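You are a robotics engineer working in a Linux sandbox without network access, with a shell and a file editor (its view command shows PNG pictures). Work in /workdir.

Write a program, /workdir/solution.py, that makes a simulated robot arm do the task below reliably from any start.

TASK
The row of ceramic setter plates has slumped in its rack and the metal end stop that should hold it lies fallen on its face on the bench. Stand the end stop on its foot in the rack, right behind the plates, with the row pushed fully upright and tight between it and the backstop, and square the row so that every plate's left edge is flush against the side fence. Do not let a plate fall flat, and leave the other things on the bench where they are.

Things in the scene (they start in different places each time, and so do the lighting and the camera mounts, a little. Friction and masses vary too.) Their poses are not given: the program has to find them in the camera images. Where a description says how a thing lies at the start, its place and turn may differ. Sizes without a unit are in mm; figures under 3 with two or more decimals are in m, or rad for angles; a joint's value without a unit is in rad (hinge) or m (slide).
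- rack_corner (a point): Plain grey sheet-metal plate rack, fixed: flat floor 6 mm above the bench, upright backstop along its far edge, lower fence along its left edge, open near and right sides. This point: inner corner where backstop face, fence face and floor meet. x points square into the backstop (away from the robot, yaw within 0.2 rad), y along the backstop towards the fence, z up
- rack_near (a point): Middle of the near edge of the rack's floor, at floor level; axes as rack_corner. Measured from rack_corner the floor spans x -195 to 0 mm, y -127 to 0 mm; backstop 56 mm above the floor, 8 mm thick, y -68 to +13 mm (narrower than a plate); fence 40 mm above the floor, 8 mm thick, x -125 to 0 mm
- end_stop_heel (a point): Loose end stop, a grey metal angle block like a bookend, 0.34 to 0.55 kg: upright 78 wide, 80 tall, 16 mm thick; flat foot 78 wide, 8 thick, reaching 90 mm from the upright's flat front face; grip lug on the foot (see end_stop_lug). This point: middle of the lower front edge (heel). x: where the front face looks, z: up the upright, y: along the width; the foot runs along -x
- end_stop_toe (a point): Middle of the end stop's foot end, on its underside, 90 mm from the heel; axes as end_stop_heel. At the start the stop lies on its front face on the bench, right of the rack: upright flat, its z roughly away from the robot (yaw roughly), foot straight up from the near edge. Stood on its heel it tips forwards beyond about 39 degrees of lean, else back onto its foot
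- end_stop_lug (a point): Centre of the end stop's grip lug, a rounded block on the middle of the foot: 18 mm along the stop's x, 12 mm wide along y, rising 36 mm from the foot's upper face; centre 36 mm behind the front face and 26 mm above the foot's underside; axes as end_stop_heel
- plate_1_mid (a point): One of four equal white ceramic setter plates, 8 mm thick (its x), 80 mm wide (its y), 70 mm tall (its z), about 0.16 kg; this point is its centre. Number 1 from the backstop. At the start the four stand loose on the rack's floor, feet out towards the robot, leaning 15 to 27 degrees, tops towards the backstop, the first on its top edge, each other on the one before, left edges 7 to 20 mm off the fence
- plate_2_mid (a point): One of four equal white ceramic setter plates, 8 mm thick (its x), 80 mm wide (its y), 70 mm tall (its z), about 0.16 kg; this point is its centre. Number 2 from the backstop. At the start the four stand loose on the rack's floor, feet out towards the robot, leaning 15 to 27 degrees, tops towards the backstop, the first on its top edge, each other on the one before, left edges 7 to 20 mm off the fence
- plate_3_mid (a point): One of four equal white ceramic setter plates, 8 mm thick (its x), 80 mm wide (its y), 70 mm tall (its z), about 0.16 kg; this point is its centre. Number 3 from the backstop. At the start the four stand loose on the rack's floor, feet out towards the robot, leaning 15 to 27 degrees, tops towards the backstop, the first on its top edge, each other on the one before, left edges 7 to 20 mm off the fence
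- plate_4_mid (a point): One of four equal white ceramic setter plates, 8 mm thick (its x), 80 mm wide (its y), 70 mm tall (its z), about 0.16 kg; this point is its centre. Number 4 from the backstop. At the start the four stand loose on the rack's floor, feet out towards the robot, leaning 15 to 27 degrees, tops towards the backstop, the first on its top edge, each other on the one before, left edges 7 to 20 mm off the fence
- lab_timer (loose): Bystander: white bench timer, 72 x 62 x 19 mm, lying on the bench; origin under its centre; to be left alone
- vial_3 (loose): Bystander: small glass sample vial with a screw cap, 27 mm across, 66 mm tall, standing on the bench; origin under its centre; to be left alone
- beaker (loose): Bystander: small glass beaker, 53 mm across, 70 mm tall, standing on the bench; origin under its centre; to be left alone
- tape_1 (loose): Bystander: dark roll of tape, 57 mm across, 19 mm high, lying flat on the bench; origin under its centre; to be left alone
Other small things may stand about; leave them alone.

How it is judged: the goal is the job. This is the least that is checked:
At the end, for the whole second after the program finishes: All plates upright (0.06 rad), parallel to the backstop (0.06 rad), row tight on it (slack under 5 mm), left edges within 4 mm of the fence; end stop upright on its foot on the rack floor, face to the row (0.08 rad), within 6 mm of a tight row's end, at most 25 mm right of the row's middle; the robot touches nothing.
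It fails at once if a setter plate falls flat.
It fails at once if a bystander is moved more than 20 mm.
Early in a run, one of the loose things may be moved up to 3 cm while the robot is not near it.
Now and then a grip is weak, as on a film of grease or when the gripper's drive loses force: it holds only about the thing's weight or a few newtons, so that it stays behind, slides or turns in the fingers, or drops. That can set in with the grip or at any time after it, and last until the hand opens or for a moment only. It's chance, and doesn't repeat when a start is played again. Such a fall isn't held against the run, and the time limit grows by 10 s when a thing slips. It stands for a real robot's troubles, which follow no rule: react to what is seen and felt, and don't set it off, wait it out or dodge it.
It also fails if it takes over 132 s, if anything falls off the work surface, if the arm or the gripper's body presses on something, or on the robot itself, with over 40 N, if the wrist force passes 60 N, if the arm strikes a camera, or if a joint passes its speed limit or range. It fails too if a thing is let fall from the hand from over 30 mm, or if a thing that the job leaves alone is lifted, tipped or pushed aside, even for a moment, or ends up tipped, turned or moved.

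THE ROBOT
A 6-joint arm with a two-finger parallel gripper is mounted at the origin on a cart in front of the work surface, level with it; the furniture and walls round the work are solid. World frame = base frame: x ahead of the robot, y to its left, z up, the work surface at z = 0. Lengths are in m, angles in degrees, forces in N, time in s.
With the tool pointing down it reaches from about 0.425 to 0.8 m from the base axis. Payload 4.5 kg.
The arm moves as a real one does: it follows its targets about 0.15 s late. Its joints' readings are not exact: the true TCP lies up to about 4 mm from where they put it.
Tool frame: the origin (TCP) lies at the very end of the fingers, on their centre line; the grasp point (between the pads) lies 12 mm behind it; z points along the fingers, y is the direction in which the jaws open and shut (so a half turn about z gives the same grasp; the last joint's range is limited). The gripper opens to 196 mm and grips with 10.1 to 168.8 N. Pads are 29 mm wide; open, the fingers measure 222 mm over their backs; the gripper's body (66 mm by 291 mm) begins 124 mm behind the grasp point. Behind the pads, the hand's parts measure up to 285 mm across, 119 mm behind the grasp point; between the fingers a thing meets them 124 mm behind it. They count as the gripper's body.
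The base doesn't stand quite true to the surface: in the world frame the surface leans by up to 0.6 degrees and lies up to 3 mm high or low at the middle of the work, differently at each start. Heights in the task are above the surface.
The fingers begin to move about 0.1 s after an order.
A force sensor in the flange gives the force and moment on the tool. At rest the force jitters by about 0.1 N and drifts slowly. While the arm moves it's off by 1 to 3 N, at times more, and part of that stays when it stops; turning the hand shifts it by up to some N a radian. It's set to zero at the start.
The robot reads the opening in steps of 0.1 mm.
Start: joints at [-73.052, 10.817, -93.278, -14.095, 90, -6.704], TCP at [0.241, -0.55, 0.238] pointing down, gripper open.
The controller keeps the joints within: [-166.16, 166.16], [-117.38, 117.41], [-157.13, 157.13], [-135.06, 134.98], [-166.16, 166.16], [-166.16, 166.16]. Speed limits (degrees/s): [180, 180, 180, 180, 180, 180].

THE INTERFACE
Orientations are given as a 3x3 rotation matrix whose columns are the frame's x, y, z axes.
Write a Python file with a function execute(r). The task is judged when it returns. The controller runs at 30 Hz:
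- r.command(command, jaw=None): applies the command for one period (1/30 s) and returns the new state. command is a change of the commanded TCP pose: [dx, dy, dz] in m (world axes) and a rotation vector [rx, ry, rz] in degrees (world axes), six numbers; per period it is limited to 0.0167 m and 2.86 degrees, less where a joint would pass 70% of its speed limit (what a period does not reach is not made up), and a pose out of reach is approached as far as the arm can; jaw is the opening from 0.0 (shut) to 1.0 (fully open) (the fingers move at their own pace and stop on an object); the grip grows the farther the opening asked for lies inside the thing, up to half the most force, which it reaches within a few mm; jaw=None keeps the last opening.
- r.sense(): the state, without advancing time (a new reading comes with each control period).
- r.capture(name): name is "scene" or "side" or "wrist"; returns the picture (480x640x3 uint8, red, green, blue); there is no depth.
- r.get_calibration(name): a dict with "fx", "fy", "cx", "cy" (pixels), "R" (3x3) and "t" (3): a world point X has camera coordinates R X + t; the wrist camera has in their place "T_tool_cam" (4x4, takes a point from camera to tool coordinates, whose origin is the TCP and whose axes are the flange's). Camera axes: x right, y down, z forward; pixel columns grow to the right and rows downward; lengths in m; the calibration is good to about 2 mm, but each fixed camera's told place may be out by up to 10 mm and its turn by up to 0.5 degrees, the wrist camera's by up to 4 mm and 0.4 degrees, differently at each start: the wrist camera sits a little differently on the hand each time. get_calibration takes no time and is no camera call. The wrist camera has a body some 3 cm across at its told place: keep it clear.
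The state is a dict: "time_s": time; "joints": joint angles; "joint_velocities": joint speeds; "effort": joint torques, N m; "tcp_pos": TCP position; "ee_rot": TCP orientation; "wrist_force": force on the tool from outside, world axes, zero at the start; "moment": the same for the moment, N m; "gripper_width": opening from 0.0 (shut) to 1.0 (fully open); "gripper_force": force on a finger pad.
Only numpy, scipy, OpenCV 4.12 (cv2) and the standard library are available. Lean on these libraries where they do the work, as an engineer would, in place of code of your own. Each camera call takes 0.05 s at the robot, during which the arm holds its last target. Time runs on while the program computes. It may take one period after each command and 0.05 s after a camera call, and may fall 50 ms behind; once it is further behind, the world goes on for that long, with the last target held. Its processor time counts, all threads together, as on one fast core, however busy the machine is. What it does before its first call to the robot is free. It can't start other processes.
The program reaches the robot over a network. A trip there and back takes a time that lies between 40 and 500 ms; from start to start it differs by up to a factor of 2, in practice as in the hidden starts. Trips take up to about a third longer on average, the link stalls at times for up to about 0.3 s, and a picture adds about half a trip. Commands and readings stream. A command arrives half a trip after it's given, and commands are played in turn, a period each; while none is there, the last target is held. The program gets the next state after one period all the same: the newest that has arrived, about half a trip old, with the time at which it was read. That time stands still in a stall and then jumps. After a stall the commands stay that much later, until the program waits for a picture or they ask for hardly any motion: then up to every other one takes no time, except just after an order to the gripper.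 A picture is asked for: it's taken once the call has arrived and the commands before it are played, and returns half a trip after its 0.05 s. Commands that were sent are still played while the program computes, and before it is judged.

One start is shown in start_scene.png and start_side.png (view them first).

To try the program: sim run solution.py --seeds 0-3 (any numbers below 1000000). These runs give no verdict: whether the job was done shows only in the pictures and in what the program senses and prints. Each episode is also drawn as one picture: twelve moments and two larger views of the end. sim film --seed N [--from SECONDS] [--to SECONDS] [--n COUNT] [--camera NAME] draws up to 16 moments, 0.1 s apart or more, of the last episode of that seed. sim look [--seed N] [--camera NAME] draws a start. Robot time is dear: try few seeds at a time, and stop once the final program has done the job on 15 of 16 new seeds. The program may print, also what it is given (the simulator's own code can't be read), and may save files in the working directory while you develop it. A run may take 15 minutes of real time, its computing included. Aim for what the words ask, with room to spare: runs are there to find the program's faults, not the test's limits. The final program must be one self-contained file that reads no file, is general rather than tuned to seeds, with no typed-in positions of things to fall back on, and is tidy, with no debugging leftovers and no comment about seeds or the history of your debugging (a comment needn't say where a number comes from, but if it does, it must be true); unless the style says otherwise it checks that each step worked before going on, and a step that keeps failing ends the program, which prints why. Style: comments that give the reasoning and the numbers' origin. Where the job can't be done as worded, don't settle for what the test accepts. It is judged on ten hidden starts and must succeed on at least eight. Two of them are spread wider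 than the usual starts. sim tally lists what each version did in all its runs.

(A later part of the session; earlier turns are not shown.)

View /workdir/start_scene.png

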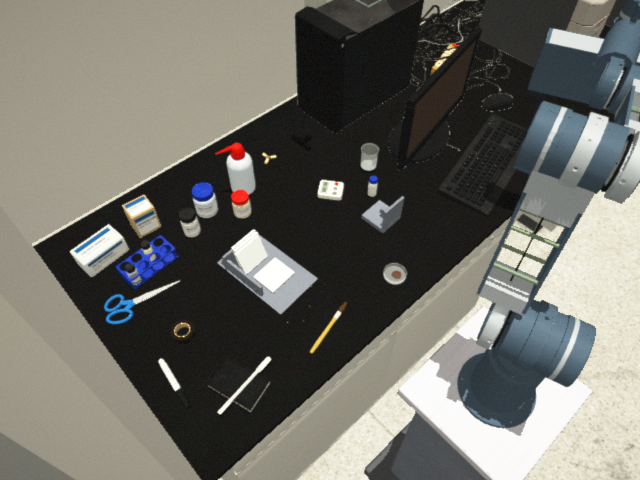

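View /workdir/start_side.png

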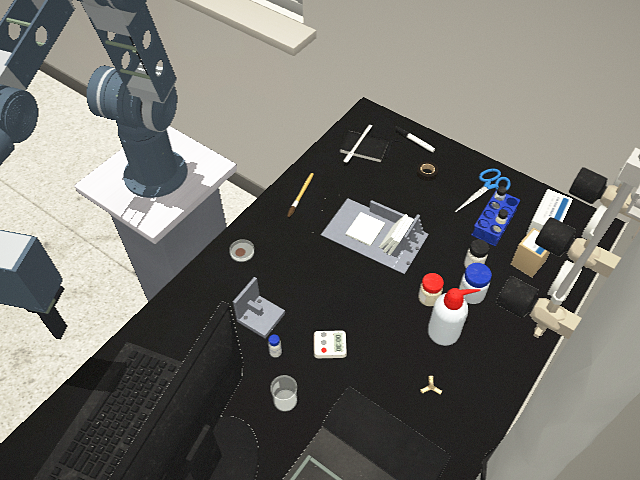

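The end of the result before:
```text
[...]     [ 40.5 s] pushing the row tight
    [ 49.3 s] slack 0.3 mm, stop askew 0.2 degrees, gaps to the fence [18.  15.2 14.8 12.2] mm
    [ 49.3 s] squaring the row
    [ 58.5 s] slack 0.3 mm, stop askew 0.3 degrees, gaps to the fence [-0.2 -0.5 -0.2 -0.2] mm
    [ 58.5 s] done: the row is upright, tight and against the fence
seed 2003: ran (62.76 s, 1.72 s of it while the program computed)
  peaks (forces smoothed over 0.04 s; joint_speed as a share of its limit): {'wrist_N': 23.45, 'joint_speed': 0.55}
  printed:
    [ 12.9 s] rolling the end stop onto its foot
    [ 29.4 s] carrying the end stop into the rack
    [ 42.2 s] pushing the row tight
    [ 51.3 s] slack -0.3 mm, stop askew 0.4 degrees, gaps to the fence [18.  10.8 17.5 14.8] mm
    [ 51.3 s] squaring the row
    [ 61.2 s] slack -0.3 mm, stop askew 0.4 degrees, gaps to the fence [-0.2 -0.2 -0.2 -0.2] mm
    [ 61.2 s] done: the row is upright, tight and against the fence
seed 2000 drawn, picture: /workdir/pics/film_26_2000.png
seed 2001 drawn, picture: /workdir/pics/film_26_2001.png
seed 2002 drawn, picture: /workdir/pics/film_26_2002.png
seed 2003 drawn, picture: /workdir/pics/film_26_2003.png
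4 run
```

```bash
cd /workdir && sim run solution.py --seeds 2004-2007 2>&1 | tail -60
```

```bash
cd /workdir && cat solution.py | sed -n 1,620p
```

```text
seed 2004: ran (9.8 s, 0.72 s of it while the program computed)
  peaks (forces smoothed over 0.04 s; joint_speed as a share of its limit): {'wrist_N': 3.72, 'joint_speed': 0.51}
  printed:
    [  8.2 s] giving up: the rack does not match the wrist pictures
seed 2005: ran (9.64 s, 0.64 s of it while the program computed)
  peaks (forces smoothed over 0.04 s; joint_speed as a share of its limit): {'wrist_N': 3.78, 'joint_speed': 0.52}
  printed:
    [  8.1 s] giving up: the rack does not match the wrist pictures
seed 2006: ran (63.8 s, 1.58 s of it while the program computed)
  peaks (forces smoothed over 0.04 s; joint_speed as a share of its limit): {'wrist_N': 22.51, 'joint_speed': 0.54}
  printed:
    [ 12.7 s] rolling the end stop onto its foot
    [ 29.7 s] carrying the end stop into the rack
    [ 42.6 s] pushing the row tight
    [ 52.2 s] slack -0.7 mm, stop askew 0.5 degrees, gaps to the fence [ 7.5  8.8  8.8 12.5] mm
    [ 52.2 s] squaring the row
    [ 62.1 s] slack -0.6 mm, stop askew 0.5 degrees, gaps to the fence [-0.2  0.   0.   0. ] mm
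    [ 62.1 s] done: the row is upright, tight and against the fence
seed 2007: ran (65.63 s, 2.58 s of it while the program computed)
  peaks (forces smoothed over 0.04 s; joint_speed as a share of its limit): {'wrist_N': 6.36, 'joint_speed': 0.51}
  printed:
    [ 12.1 s] rolling the end stop onto its foot
    [ 16.4 s] trying again: it has moved in the fingers
    [ 25.1 s] rolling the end stop onto its foot
    [ 29.3 s] trying again: it has moved in the fingers
    [ 37.9 s] rolling the end stop onto its foot
    [ 42.1 s] trying again: it has moved in the fingers
    [ 50.7 s] rolling the end stop onto its foot
    [ 55.0 s] trying again: it has moved in the fingers
    [ 63.9 s] giving up: rolling the end stop onto its foot has not worked in 4 tries
seed 2004 drawn, picture: /workdir/pics/film_30_2004.png
seed 2005 drawn, picture: /workdir/pics/film_30_2005.png
seed 2006 drawn, picture: /workdir/pics/film_30_2006.png
seed 2007 drawn, picture: /workdir/pics/film_30_2007.png
4 run
```

```text
"""Stands the fallen end stop in the plate rack, tightens the row and squares it.

1. The scene camera finds rack and stop roughly. Three wrist pictures then fix the
   rack's pose and the wrist camera's true mount together.
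2. A plate that lies flat in the rack is slid off the fence and leant on the row.
3. The stop is taken by its lug with the hand tilted, rolled onto its foot over a
   free spot of the bench and set down.
4. It is taken again from above, set into the rack and pushed until the row is tight.
5. The back of the shut fingers pushes the plates against the fence.

A picture after every step decides what comes next, so a slip only means that a
step is done again. Lengths are in mm, angles in degrees, poses are 4x4 matrices.
"""
import collections
import itertools

import cv2
import numpy as np
from scipy.optimize import least_squares
from scipy.spatial import cKDTree
from scipy.spatial.transform import Rotation


class Failure(Exception):
    """A step cannot be done; the message says why."""


class Slip(Exception):
    """A thing is not where the hand expects it; let go, look and try again."""


# ---------------------------------------------------------------------------
# Poses and box models
# ---------------------------------------------------------------------------

def shift(x=0.0, y=0.0, z=0.0):
    pose = np.eye(4)
    pose[:3, 3] = x, y, z
    return pose


def turn(axis, degrees):
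    i, j = {"x": (1, 2), "y": (2, 0), "z": (0, 1)}[axis]
    c, s = np.cos(np.radians(degrees)), np.sin(np.radians(degrees))
    pose = np.eye(4)
    pose[i, i], pose[i, j], pose[j, i], pose[j, j] = c, -s, s, c
    return pose


def twist(six):
    """Pose from a shift and a rotation vector."""
    pose = shift(*six[:3])
    pose[:3, :3] = cv2.Rodrigues(np.radians(six[3:]))[0]
    return pose


inv = np.linalg.inv


def apply(pose, points):
    return np.asarray(points, float) @ pose[:3, :3].T + pose[:3, 3]


def difference(a, b):
    """Shift and rotation vector, in world axes, that take pose a to pose b."""
    spin = Rotation.from_matrix(b[:3, :3] @ a[:3, :3].T).as_rotvec(degrees=True)
    return b[:3, 3] - a[:3, 3], spin


def distance(a, b):
    return tuple(np.linalg.norm(part) for part in difference(a, b))


def blend(a, b, share):
    step, spin = difference(a, b)
    pose = twist(np.r_[a[:3, 3] + share * step, share * spin])
    pose[:3, :3] = pose[:3, :3] @ a[:3, :3]
    return pose


def heading(pose):
    """Yaw of a thing, taken from its y axis, which stays level as it tips."""
    return np.degrees(np.arctan2(-pose[0, 1], pose[1, 1]))


class Shape:
    """A union of boxes (x0, x1, y0, y1, z0, z1) with points along its edges."""

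    def __init__(self, *boxes, spacing=5.0, edges_along=(0, 1, 2)):
        self.boxes = np.array(boxes, float).reshape(-1, 3, 2)
        points, directions = [], []
        for box, k in itertools.product(self.boxes, edges_along):
            along, u, v = np.roll(np.eye(3), -k, axis=0)
            count = max(1, round(np.ptp(box[k]) / spacing))
            steps = box[k, 0] + np.ptp(box[k]) * (np.arange(count) + 0.5) / count
            for a, b in itertools.product(box[(k + 1) % 3], box[(k + 2) % 3]):
                line = np.outer(steps, along) + a * u + b * v
                # A true edge has one or three solid quadrants round it; a seam
                # between two flush boxes has two and cannot be seen.
                solid = sum(self.gap(line + i * u + j * v) <= 0
                            for i in (-0.2, 0.2) for j in (-0.2, 0.2))
                points.extend(line[solid % 2 == 1])
                directions.extend([along] * np.count_nonzero(solid % 2))
        self.points, self.directions = np.array(points), np.array(directions)
        self.corners = np.array([c for box in self.boxes for c in itertools.product(*box)])

    def gap(self, points):
        """Distance of each point from the shape, 0 inside."""
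        points = points[:, None]
        outside = points - np.clip(points, self.boxes[..., 0], self.boxes[..., 1])
        return np.linalg.norm(outside, axis=2).min(axis=1)

    def hides(self, points, eye):
        """Whether the sight line from each point to the eye crosses the shape."""
        shrunk = self.boxes + [0.2, -0.2]  # so that an edge does not hide itself
        reach = (shrunk - points[:, None, :, None]) / (eye - points + 1e-9)[:, None, :, None]
        enter, leave = reach.min(axis=3).max(axis=2), reach.max(axis=3).min(axis=2)
        return ((enter < leave) & (leave > 0)).any(axis=1)


# ---------------------------------------------------------------------------
# Arm kinematics
# ---------------------------------------------------------------------------

# Link lengths, from a least-squares fit to logged joint and TCP readings.
SHOULDER, SIDE_STEP, UPPER_ARM, FOREARM, WRIST, HAND = 264.41, 70.06, 373.94, 310.58, 224.48, 317.58
JOINT_RANGE = np.array([166.1, 117.3, 157.1, 134.9, 166.1, 166.1])
FLANGE_AXES = turn("x", 90) @ turn("z", 90)


def forward(q):
    return (turn("z", q[0]) @ shift(0, SIDE_STEP, SHOULDER) @ turn("y", q[1]) @ shift(z=UPPER_ARM)
            @ turn("y", -q[2]) @ shift(z=FOREARM) @ turn("y", q[3]) @ shift(z=WRIST)
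            @ turn("z", q[4]) @ shift(y=-HAND) @ turn("y", -q[5]) @ FLANGE_AXES)


def joints_for(tool):
    """Joint angles on the branch that the arm starts in; NaN out of reach."""
    wrist = apply(tool, [0, 0, -HAND])
    with np.errstate(invalid="ignore"):
        q1 = np.arctan2(wrist[1], wrist[0]) - np.arcsin(SIDE_STEP / np.hypot(*wrist[:2]))
        into_plane = turn("z", -np.degrees(q1))
        axes, wrist = (into_plane @ tool)[:3, :3], apply(into_plane, wrist)
        q5 = np.arccos(np.clip(-axes[1, 2], -1, 1))
        q6 = np.arctan2(-axes[1, 0], -axes[1, 1])
        last_link = np.arctan2(-axes[2, 2], axes[0, 2])
        out = wrist[0] - WRIST * np.sin(last_link)
        up = wrist[2] - WRIST * np.cos(last_link) - SHOULDER
        bend = np.arccos((out**2 + up**2 - UPPER_ARM**2 - FOREARM**2) / (2 * UPPER_ARM * FOREARM))
    q2 = np.arctan2(out, up) - np.arctan2(FOREARM * np.sin(bend), UPPER_ARM + FOREARM * np.cos(bend))
    return np.degrees([q1, q2, -bend, last_link - q2 - bend, q5, q6])


def hand_at(x, y, z, yaw=0.0, pitch=0.0):
    """Tool pose, fingers down, camera on the side that `yaw` points to.

    A positive pitch swings the fingertips towards that side."""
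    return shift(x, y, z) @ turn("z", yaw) @ turn("y", -pitch) @ turn("x", 180)


# ---------------------------------------------------------------------------
# What things look like
# ---------------------------------------------------------------------------

# Sizes are the task's, except the rack's base plate: in the wrist pictures it
# measures 235 x 140, running on 40 behind the backstop's face and 13 past the fence's.
FLOOR_HEIGHT = 6.0
BACKSTOP, FENCE = (0, 8, -68, 13, 0, 56), (-125, 0, 0, 8, 0, 40)
RACK = Shape((-195, 40, -127, 13, -FLOOR_HEIGHT, 0), BACKSTOP, FENCE, spacing=7.0)
UPRIGHT, FOOT, LUG = (-16, 0, -39, 39, 0, 80), (-90, -16, -39, 39, 0, 8), (-45, -27, -6, 6, 8, 44)
STOP = Shape(UPRIGHT, FOOT, LUG)
PLATE = Shape((0, 8, -40, 40, 0, 70))  # origin: middle of the lower edge nearest the robot
TIGHT_ROW = Shape((-32, 0, -80, 0, 0, 70))
SLUMPED_ROW = Shape((-40, 8, -100, -7, 0, 70), (-70, -40, -100, -7, 0, 35))  # rough envelope
ON_FACE = turn("y", 90)  # also turns a standing plate into one that lies flat

# The gripper's body fills the wrist picture from about row 315 down.
WRIST_ROWS = 306
# The gap between the open pads' ends, in the tool frame. The ends look 1.4 wider apart on
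# each side than the opening; the figure makes the camera's heights agree with touch.
PAD_GAP = Shape((-11, 11, -99.4, 99.4, 0, 5), spacing=1.5, edges_along=(0,))


def fingers(opening, margin=0.0):
    """The two fingers in the tool frame: 13 thick and 136 long by the task's figures."""
    half, inner, outer = 15 + margin, opening / 2 - margin, opening / 2 + 13 + margin
    return Shape((-half, half, inner, outer, -136, margin),
                 (-half, half, -outer, -inner, -136, margin), spacing=12.0)


# ---------------------------------------------------------------------------
# Vision: box models are matched to the edges in the pictures
# ---------------------------------------------------------------------------

class View:
    """One picture with its camera. `joints` is set for wrist pictures only."""

    def __init__(self, picture, lens, pose, joints=None, blockers=()):
        self.picture = picture.astype(np.float32)
        self.smooth = cv2.GaussianBlur(self.picture, (0, 0), 0.6)
        self.lens = np.array([[lens["fx"], 0, lens["cx"]], [0, lens["fy"], lens["cy"]], [0, 0, 1]])
        self.pose, self.joints, self.blockers = pose, joints, list(blockers)
        self.rows = len(picture) if joints is None else WRIST_ROWS

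    def project(self, points, camera=None):
        rays = apply(inv(self.pose if camera is None else camera), points) @ self.lens.T
        return rays[..., :2] / rays[..., 2:]

    def colours(self, pixels):
        """Interpolated colours at a 2-D array of pixels."""
        return cv2.remap(self.smooth, pixels.astype(np.float32), None, cv2.INTER_LINEAR,
                         borderMode=cv2.BORDER_REPLICATE)

    def sees(self, points, blockers=()):
        u, v = self.project(points).T
        seen = (u > 4) & (u < self.picture.shape[1] - 5) & (v > 4) & (v < self.rows - 5)
        for shape, pose in [*blockers, *self.blockers]:
            local = inv(pose)
            seen[seen] = ~shape.hides(apply(local, points[seen]), apply(local, self.pose[:3, 3]))
        return seen

    def outline(self, shape, pose, blockers=()):
        """Visible edge points of a shape (own frame), their pixels and their normals."""
        seen = self.sees(apply(pose, shape.points), [(shape, pose), *blockers])
        points = shape.points[seen]
        pixels = self.project(apply(pose, points))
        along = self.project(apply(pose, points + shape.directions[seen])) - pixels
        length = np.linalg.norm(along, axis=1)
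        keep = length > 0.3 * length.max(initial=0)  # an edge seen end-on has no direction
        normals = along[keep, ::-1] * [1, -1] / length[keep, None]
        return points[keep], pixels[keep], normals

    def match(self, shape, pose, reach, blockers=()):
        """Pairs model edge points with picture edges at most `reach` pixels away.

        Returns model points, pixels found, normals, and how many points were in view."""
        points, pixels, normals = self.outline(shape, pose, blockers)
        if not len(points):
            return points, pixels, normals, 0
        steps = np.arange(-reach - 1, reach + 1.01, 0.5)
        profile = self.colours(pixels[:, None] + steps[:, None] * normals[:, None])
        slope = np.linalg.norm(profile[:, 2:] - profile[:, :-2], axis=2)
        left, mid, right, steps = slope[:, :-2], slope[:, 1:-1], slope[:, 2:], steps[2:-2]
        # Slopes under 6 levels a pixel are noise and texture. The square root
        # keeps a strong edge next door from outbidding a faint one in the right place.
        merit = ((mid >= left) & (mid > right) & (mid > 6)) * np.sqrt(mid) * np.exp(-(steps / reach)**2)
        best = np.arange(len(points)), merit.argmax(axis=1)
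        vertex = 0.25 * (right - left)[best] / np.maximum((2 * mid - left - right)[best], 1e-6)
        found = pixels + (steps[best[1]] + vertex)[:, None] * normals
        # An overexposed face bleeds into a dark background, by about 0.35 pixels as measured.
        sides = self.colours(found[:, None] + np.array([[-2.5], [2.5]]) * normals[:, None]).mean(axis=2)
        found += ((sides.max(axis=1) > 250) * 0.35 * (sides[:, 1] - sides[:, 0]) / 190)[:, None] * normals
        ok = merit[best] > 0
        return points[ok], found[ok], normals[ok], len(points)

    def edge_maps(self, spread):
        """For 12 directions: how clearly an edge runs that way within `spread` pixels."""
        light = np.log(self.smooth + 40)  # a step counts alike in light and shade
        dx, dy = (cv2.Scharr(light, -1, *order, scale=1 / 32) for order in ((1, 0), (0, 1)))
        channel = (dx**2 + dy**2).argmax(axis=2)[..., None]  # plates and metal differ mostly in tint
        size, angle = cv2.cartToPolar(*(np.take_along_axis(d, channel, 2)[..., 0] for d in (dx, dy)))
        size = np.clip((size - 0.012) / 0.05, 0, 1)
        kernel = cv2.getStructuringElement(cv2.MORPH_ELLIPSE, (2 * spread + 1,) * 2)
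        maps = [size * np.maximum(8 * np.cos(angle - k * np.pi / 12)**2 - 7, 0) for k in range(12)]
        maps = np.array([cv2.blur(cv2.dilate(m, kernel), (3, 3)) for m in maps])
        maps[:, self.rows - 1:] = maps[:, 0] = maps[:, :, [0, -1]] = 0
        return maps


def search(views, shape, poses, span, step, blockers):
    """Slides each pose up to `span` along x, y, z; returns the four best placings.

    The score is the share of the shape's visible edges that the pictures show."""
    grid = np.array(list(itertools.product(*(np.arange(-s, s + 0.1, step) for s in span))), np.float32)
    scores = np.zeros((len(poses), len(grid)))
    for view in views:
        pixel = np.linalg.norm(view.pose[:3, 3] - poses[0][:3, 3]) / view.lens[0, 0]
        maps = view.edge_maps(int(0.6 * step / pixel))
        camera = view.lens @ inv(view.pose)[:3]
        slides = (camera[:, :3] @ grid.T).astype(np.float32)
        for score, pose in zip(scores, poses):
            points, _, normals = (part[::2] for part in view.outline(shape, pose, blockers))
            if len(points) < 10:
                continue
            ways = np.rint(np.arctan2(normals[:, 1], normals[:, 0]) * 12 / np.pi).astype(int) % 12
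            rays = apply(camera, apply(pose, points)).T.astype(np.float32)[..., None] + slides[:, None]
            u = np.clip(rays[0] / rays[2] + 0.5, 0, maps.shape[2] - 1).astype(np.int32)
            v = np.clip(rays[1] / rays[2] + 0.5, 0, maps.shape[1] - 1).astype(np.int32)
            score += maps[ways[:, None], v, u].mean(axis=0) / len(views)
    return [shift(*grid[scores[i].argmax()]) @ poses[i] for i in np.argsort(-scores.max(axis=1))[:4]]


def fit(targets, model, sigmas, reaches):
    """Adjusts parameters until the shapes' edges lie on the pictures' edges.

    Each target is (view, shape, blockers), and model(x) gives for each the shape's pose
    and the camera's. `sigmas` says how far from 0 each parameter is expected. Returns x and
    the share of the visible edge points that then have a picture edge within about a pixel."""
    sigmas = np.asarray(sigmas, float)

    def pair(x, reach):
        matches = []
        for (view, shape, blockers), (pose, view.pose) in zip(targets, model(x * sigmas)):
            matches.append((view, *view.match(shape, pose, reach, blockers)))
        return matches

    def residuals(x, matches, scale):
        errors = np.concatenate([
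            ((view.project(apply(pose, points), camera) - found) * normals).sum(axis=1)
< truncated lines 310-334 >
...kers=(), reaches=(5, 3, 2)):
    """Searches, refines the best few finds and returns the best as (pose, quality)."""
    return max((refine(views, shape, pose, sigmas, reaches, blockers)
                for pose in search(views, shape, poses, span, step, blockers)), key=lambda f: f[1])


# ---------------------------------------------------------------------------
# Driving the arm over a slow link
# ---------------------------------------------------------------------------

RATE = 30
STROKE = 196.0
UP = np.array([0.0, 0.0, 1.0])


def subdivide(poses, length, angle):
    fine = [poses[0]]
    for a, b in zip(poses, poses[1:]):
        far, wide = distance(a, b)
        count = int(max(far / length, wide / angle)) + 1
        fine += [blend(a, b, (i + 1) / count) for i in range(count)]
    return fine


class Arm:
    """Keeps the commanded pose, and hides the interface's metres and delays."""

    def __init__(self, robot):
        self.robot, self.state = robot, robot.sense()
        self.pose = self.sensed()
        self.opening = STROKE
        self.held_width = None
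        self.idle_force = np.zeros(3)  # the drifting sensor's latest reading out of contact

    def sensed(self):
        return forward(self.state["joints"])

    def width(self):
        return STROKE * self.state["gripper_width"]

    def step(self, pose):
        move, spin = difference(self.pose, pose)
        self.state = self.robot.command(np.r_[move / 1000, spin], self.opening / STROKE)
        self.pose = pose
        if self.held_width and self.width() < self.opening + 0.5:
            self.held_width = None
            raise Slip("the fingers have closed on nothing")

    def wait(self, seconds):
        """Holds still and returns the wrist force felt meanwhile."""
        forces = []
        for _ in range(round(seconds * RATE)):
            self.step(self.pose)
            forces.append(self.state["wrist_force"])
        return np.median(forces, axis=0)

    def follow(self, poses, speed=400.0, spin=82.0, guarded=False):
        """Runs through the poses in one smooth motion; if `guarded`, a knock raises Slip."""
        poses = subdivide([self.pose, *poses], 15, 4)
        joints = np.array([joints_for(pose) for pose in poses])
        if not (abs(joints) < JOINT_RANGE).all():
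            raise Failure("a move would leave the arm's reach")
        # The controller drops motion beyond 500 mm/s, 86 degrees/s or 126 degrees/s
        # at a joint, which would put its commanded pose out of step with ours.
        times = [max(*np.divide(distance(a, b), (speed, spin)), abs(change).max() / 100, 1e-6)
                 for a, b, change in zip(poses, poses[1:], np.diff(joints, axis=0))]
        clock = np.r_[0, np.cumsum(times)]
        pace = np.convolve(np.ones(int(clock[-1] * RATE) + 1), np.hanning(13)[1:-1])
        knocks = 0
        for place in np.interp(np.cumsum(pace) / pace.sum() * clock[-1], clock, np.arange(len(poses))):
            i = min(int(place), len(poses) - 2)
            self.step(blend(poses[i], poses[i + 1], place - i))
            # The stop's weight and the sensor's error in a turn were seen to reach 12 N together.
            knocks = knocks + 1 if np.linalg.norm(self.state["wrist_force"] - self.idle_force) > 20 else 0
            if guarded and knocks > 3:
                self.follow([self.sensed()])
                raise Slip("the load has struck something")

    def move_by(self, offset, speed=300.0):
        self.follow([shift(*offset) @ self.pose], speed)

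    def settle(self):
        """Waits until the readings, which come late, show the arm at rest on its target."""
        for _ in range(round(1.5 * RATE)):
            far, wide = distance(self.sensed(), self.pose)
            if far < 1.5 and wide < 0.4 and np.abs(self.state["joint_velocities"]).max() < 0.5:
                return
            self.step(self.pose)
        self.pose = self.sensed()  # the controller must have dropped part of a move

    def grip(self, width, squeeze=1.6):
        """Closes on a thing `width` thick; from then on, losing it raises Slip.

        The jaws are asked to close `squeeze` inside it; 1.6 gives 57 N on the lug."""
        was_open = self.opening
        for _ in range(2):
            self.opening = width - squeeze
            for _ in range(round(1.5 * RATE)):
                self.step(self.pose)
                if self.state["gripper_force"] > 15 and abs(self.width() - width) < 2:
                    self.held_width = width
                    self.wait(0.1)
                    return
            self.release(was_open)  # nothing there, or too weak a grip to lift with
        raise Slip("the fingers got no firm grip")

    def release(self, opening):
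        self.held_width, self.opening = None, opening
        for _ in range(round(1.5 * RATE)):
            self.step(self.pose)
            if self.width() > opening - 2:
                break

    def press(self, direction, travel, force, lead, free=0.0):
        """Moves along `direction` until it is resisted with `force`; True if it was.

        A force is felt about 0.5 s after the command that causes it, too late to
        stop. So the command is kept within `lead` of the sensed position, which
        caps the force at lead x stiffness whatever the delay. Over the first
        `free` mm, where nothing rigid is expected, the lead is 8 mm."""
        self.wait(0.3)
        self.settle()
        zero = self.wait(0.15)
        start, origin = self.pose, self.sensed()[:3, 3]
        ahead, felt = 0.0, [0.0] * 3
        overdue = 0
        while overdue < 0.7 * RATE:
            moved = (self.sensed()[:3, 3] - origin) @ direction
            felt.append((zero - self.state["wrist_force"]) @ direction)
            if min(felt[-3:]) > force:
                self.step(shift(*direction * moved) @ start)  # takes the load off again
                return True
            limit = max(moved + lead, min(moved + 8, free))
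            # The least speed, 0.5 mm/s, builds up force where the contact is soft.
            ahead = min(ahead + np.clip(limit - ahead, 0.5 / RATE, 3 * (limit - moved) / RATE), travel)
            overdue += ahead == travel
            self.step(shift(*direction * ahead) @ start)
        return False

    def touch_down(self, travel):
        # Measured on the rack: 27 N/mm downwards, and under 1 N of noise at this pace.
        # A thing held in the pads is about half as stiff as the bare fingertips.
        return self.press(-UP, travel, force=3.0, lead=1.3 if self.held_width else 0.75)


# ---------------------------------------------------------------------------
# Where there is room
# ---------------------------------------------------------------------------

# Monitor and keyboard are black on a black bench and stood in the same place in every
# picture, so they are fixed keep-out zones, triangulated and then made about 5 mm oversize.
# The monitor's boxes are its screen, which a lying stop fits under, its back and its stand.
MONITOR = (Shape((0, 30, -425, 0, 50, 306), (30, 65, -390, -35, 50, 306), (-40, 130, -295, -95, 0, 50),
                 spacing=100.0), shift(563, -302) @ turn("z", 10.5))
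KEYBOARD = Shape((-165, 0, -450, 0, 0, 28), spacing=100.0), shift(470, -355) @ turn("z", 12)
FURNITURE = [MONITOR, KEYBOARD]
LUG_OPENING = 34.0  # 11 to spare on each side of the lug
FINGERS = fingers(LUG_OPENING)
# Tool frame: the gripper's body, the wrist behind it, the camera.
HAND_BODY = Shape((-33, 33, -146, 146, -262, -131), (-36, 36, -36, 36, -375, -262),
                  (58, 96, -32, 6, -264, -226), spacing=20.0)
STOP_RIM = Shape(UPRIGHT, FOOT, spacing=20.0)
LUG_CENTRE = shift(-36, 0, 28)  # of the part of the lug that the pads cover
# Carried this low, the stop clears the rack's floor, and if it slips it lands as it hung.
CARRY_HEIGHT = 20.0
CLUTTER_HEIGHT = 75.0  # the tallest bystander, the beaker, has 70
HIGH_CARRY = CLUTTER_HEIGHT + 12


def monitor_gap(shape, pose):
    """Least distance of a shape from the monitor, whose corners may also meet its faces."""
    monitor, relative = MONITOR[0], inv(MONITOR[1]) @ pose
    return min(monitor.gap(apply(relative, shape.points)).min(),
               shape.gap(apply(inv(relative), monitor.corners)).min())


class Room:
    """Answers whether hand and stop fit, given the rack and the clutter in the pictures."""

    def __init__(self, rack, views=(), stop=None):
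        self.rack = rack
        self.walls = [(Shape(BACKSTOP, FENCE, *SLUMPED_ROW.boxes.reshape(-1, 6), spacing=60.0), rack),
                      *FURNITURE]
        self.clutter = cKDTree(self.carve(views, stop) if views else np.empty((0, 3)))

    def carve(self, views, stop):
        """Points over the bench that may be filled: no picture shows dark bench through them."""
        grid = np.mgrid[290:760:6, -400:330:6, 5:CLUTTER_HEIGHT:13]
        cells, layers = grid.reshape(3, -1).T, grid.shape[-1]
        known = [(RACK, self.rack), (SLUMPED_ROW, self.rack), (STOP, stop), *FURNITURE]
        empty = STOP.gap(apply(inv(stop), cells)) < 4
        bright = np.zeros(len(cells), bool)
        covered = RACK.gap(apply(inv(self.rack), cells) * [1, 1, 0]) < 10
        for view in views:
            light = cv2.medianBlur(view.picture[:view.rows].max(axis=2).astype(np.uint8), 5)
            # Opening wipes out every small thing and leaves the bench with its glare.
            bench = cv2.morphologyEx(light, cv2.MORPH_OPEN, np.ones((101, 101), np.uint8))
            label = (light > np.maximum(bench, np.median(light)) + 28).astype(np.uint8)
            # Known things (2) tell nothing either way, and the fingers (3) hide what is behind them.
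            for mark, things in ((2, known), (3, view.blockers)):
                boxes = np.vstack([view.project(apply(pose, shape.corners)) for shape, pose in things])
                for corners in np.rint(boxes).astype(np.int32).reshape(-1, 8, 2):
                    hull = cv2.convexHull(corners)
                    cv2.fillConvexPoly(label, hull, mark)
                    cv2.polylines(label, [hull], True, mark, 9)
            u, v = np.rint(view.project(cells)).astype(int).T
            inside = (u >= 0) & (u < label.shape[1]) & (v >= 0) & (v < label.shape[0])
            seen = label[v[inside], u[inside]]
            empty[inside] |= seen == 0
            bright[inside] |= seen == 1
            covered[inside] |= seen < 3
        empty |= np.repeat(empty[::layers], layers)  # nothing floats over empty bench
        # Bench that no picture covers is closed to the low-carried stop.
        return cells[~empty & (bright | (~covered & (cells[:, 2] < 20)))]

    def clearance(self, points, limit):
        gaps = np.minimum(self.clutter.query(points, distance_upper_bound=limit)[0], limit)
        for shape, pose in self.walls:
            gaps = np.minimum(gaps, shape.gap(apply(inv(pose), points)))
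        return gaps

    def fits(self, tool):
        """Whether the arm can take this pose with its hand clear of everything."""
        q = joints_for(tool)
        # Beyond these the forearm folds onto the shoulder or the wrist nears its singularity.
        if not ((abs(q) < JOINT_RANGE - 5).all() and -151 < q[2] < -15 and 22 < q[4] < 158):
            return False
        points = apply(tool, HAND_BODY.points)
        if points[:, 2].min() < 30 or np.hypot(*points[:, :2].T).min() < 170:
            return False  # the bench, or the robot's own column
        return (self.clearance(points, 7).min() > 6 and monitor_gap(FINGERS, tool) > 2
                and monitor_gap(HAND_BODY, tool) > 6)

    def allows(self, tools):
        return all(map(self.fits, tools[::-1])) and all(map(self.fits, subdivide(tools, 18, 4)))

    def free_spots(self, near, count):
        """The roomiest places right of the rack to turn the stop over, not far from `near`."""
        spots = np.mgrid[370:491:15, -280:-79:15, 10:11].reshape(3, -1).T.astype(float)
        room = np.min([self.clearance(spots, 120), self.clearance(spots + 50 * UP, 120),
                       RACK.gap(apply(inv(self.rack), spots))], axis=0)
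        merit = room - 0.2 * np.linalg.norm(spots[:, :2] - near[:2], axis=1)
        merit[room < 74] = -np.inf  # the stop's corners reach 67 from its lug
        for _ in range(count):
            if np.isfinite(merit.max()):
                best = spots[merit.argmax()]
                merit[np.linalg.norm(spots - best, axis=1) < 40] = -np.inf
                yield best[:2]

    def route(self, start, goal, grasp, high):
        """Poses that carry the stop round the clutter, or `high` over it; None if there is no way."""
        over = shift(z=HIGH_CARRY - lowest(STOP, start))
        for poses in [[start, over @ start, over @ goal, goal]] if high else self.low_routes(start, goal):
            if (all(monitor_gap(STOP_RIM, pose) > 2 for pose in subdivide(poses, 10, 6))
                    and self.allows([pose @ grasp for pose in poses])):
                return poses
        return None

    def low_routes(self, start, goal):
        """The best few of a family of bent tracks, with the yaw made early, evenly or late."""
        a, b = (start @ LUG_CENTRE)[:3, 3], (goal @ LUG_CENTRE)[:3, 3]
        side = np.cross(UP, b - a) / max(np.linalg.norm(b - a), 60)
        swing, hang = heading(goal) - heading(start), shift(*-b) @ goal
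        rim = apply(hang, np.vstack([STOP_RIM.points, STOP_RIM.corners]))
        share, knots = np.linspace(0, 1, 19), np.linspace(0, 1, 4)
        options = []
        for first, second, turned in itertools.product((0, -35, 35, -70, 70), (0, -35, 35, -70, 70),
                                                       (knots, (0, 0, 0.3, 1), (0, 1, 1, 1))):
            places = a + np.outer(knots, b - a) + np.outer((0, first, second, 0), side)
            yaws = swing * (np.array(turned) - 1)
            options.append((np.linalg.norm(np.diff(places, axis=0), axis=1).sum(), places, yaws))
        ranked = []
        for length, places, yaws in sorted(options, key=lambda option: option[0]):
            track = np.column_stack([np.interp(share, knots, column) for column in (*places.T, yaws)])
            swept = np.vstack([apply(shift(x, y, z) @ turn("z", yaw), rim) for x, y, z, yaw in track])
            gaps = self.clearance(swept, 20).reshape(len(share), -1).min(axis=1)
            # A neighbour may be nearer than 6 at the start; the track must then lead away from it.
            if (gaps > np.minimum(6, gaps[0] - 0.5 + 0.25 * share * length)).all():
                ranked.append((gaps.mean() - 0.01 * length,
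                               [shift(*p) @ turn("z", yaw) @ hang for p, yaw in zip(places, yaws)]))
                if len(ranked) == 18:
                    break
        return [poses for _, poses in sorted(ranked, key=lambda entry: -entry[0])[:9]]


def lowest(shape, pose):
    return apply(pose, shape.corners)[:, 2].min()
```

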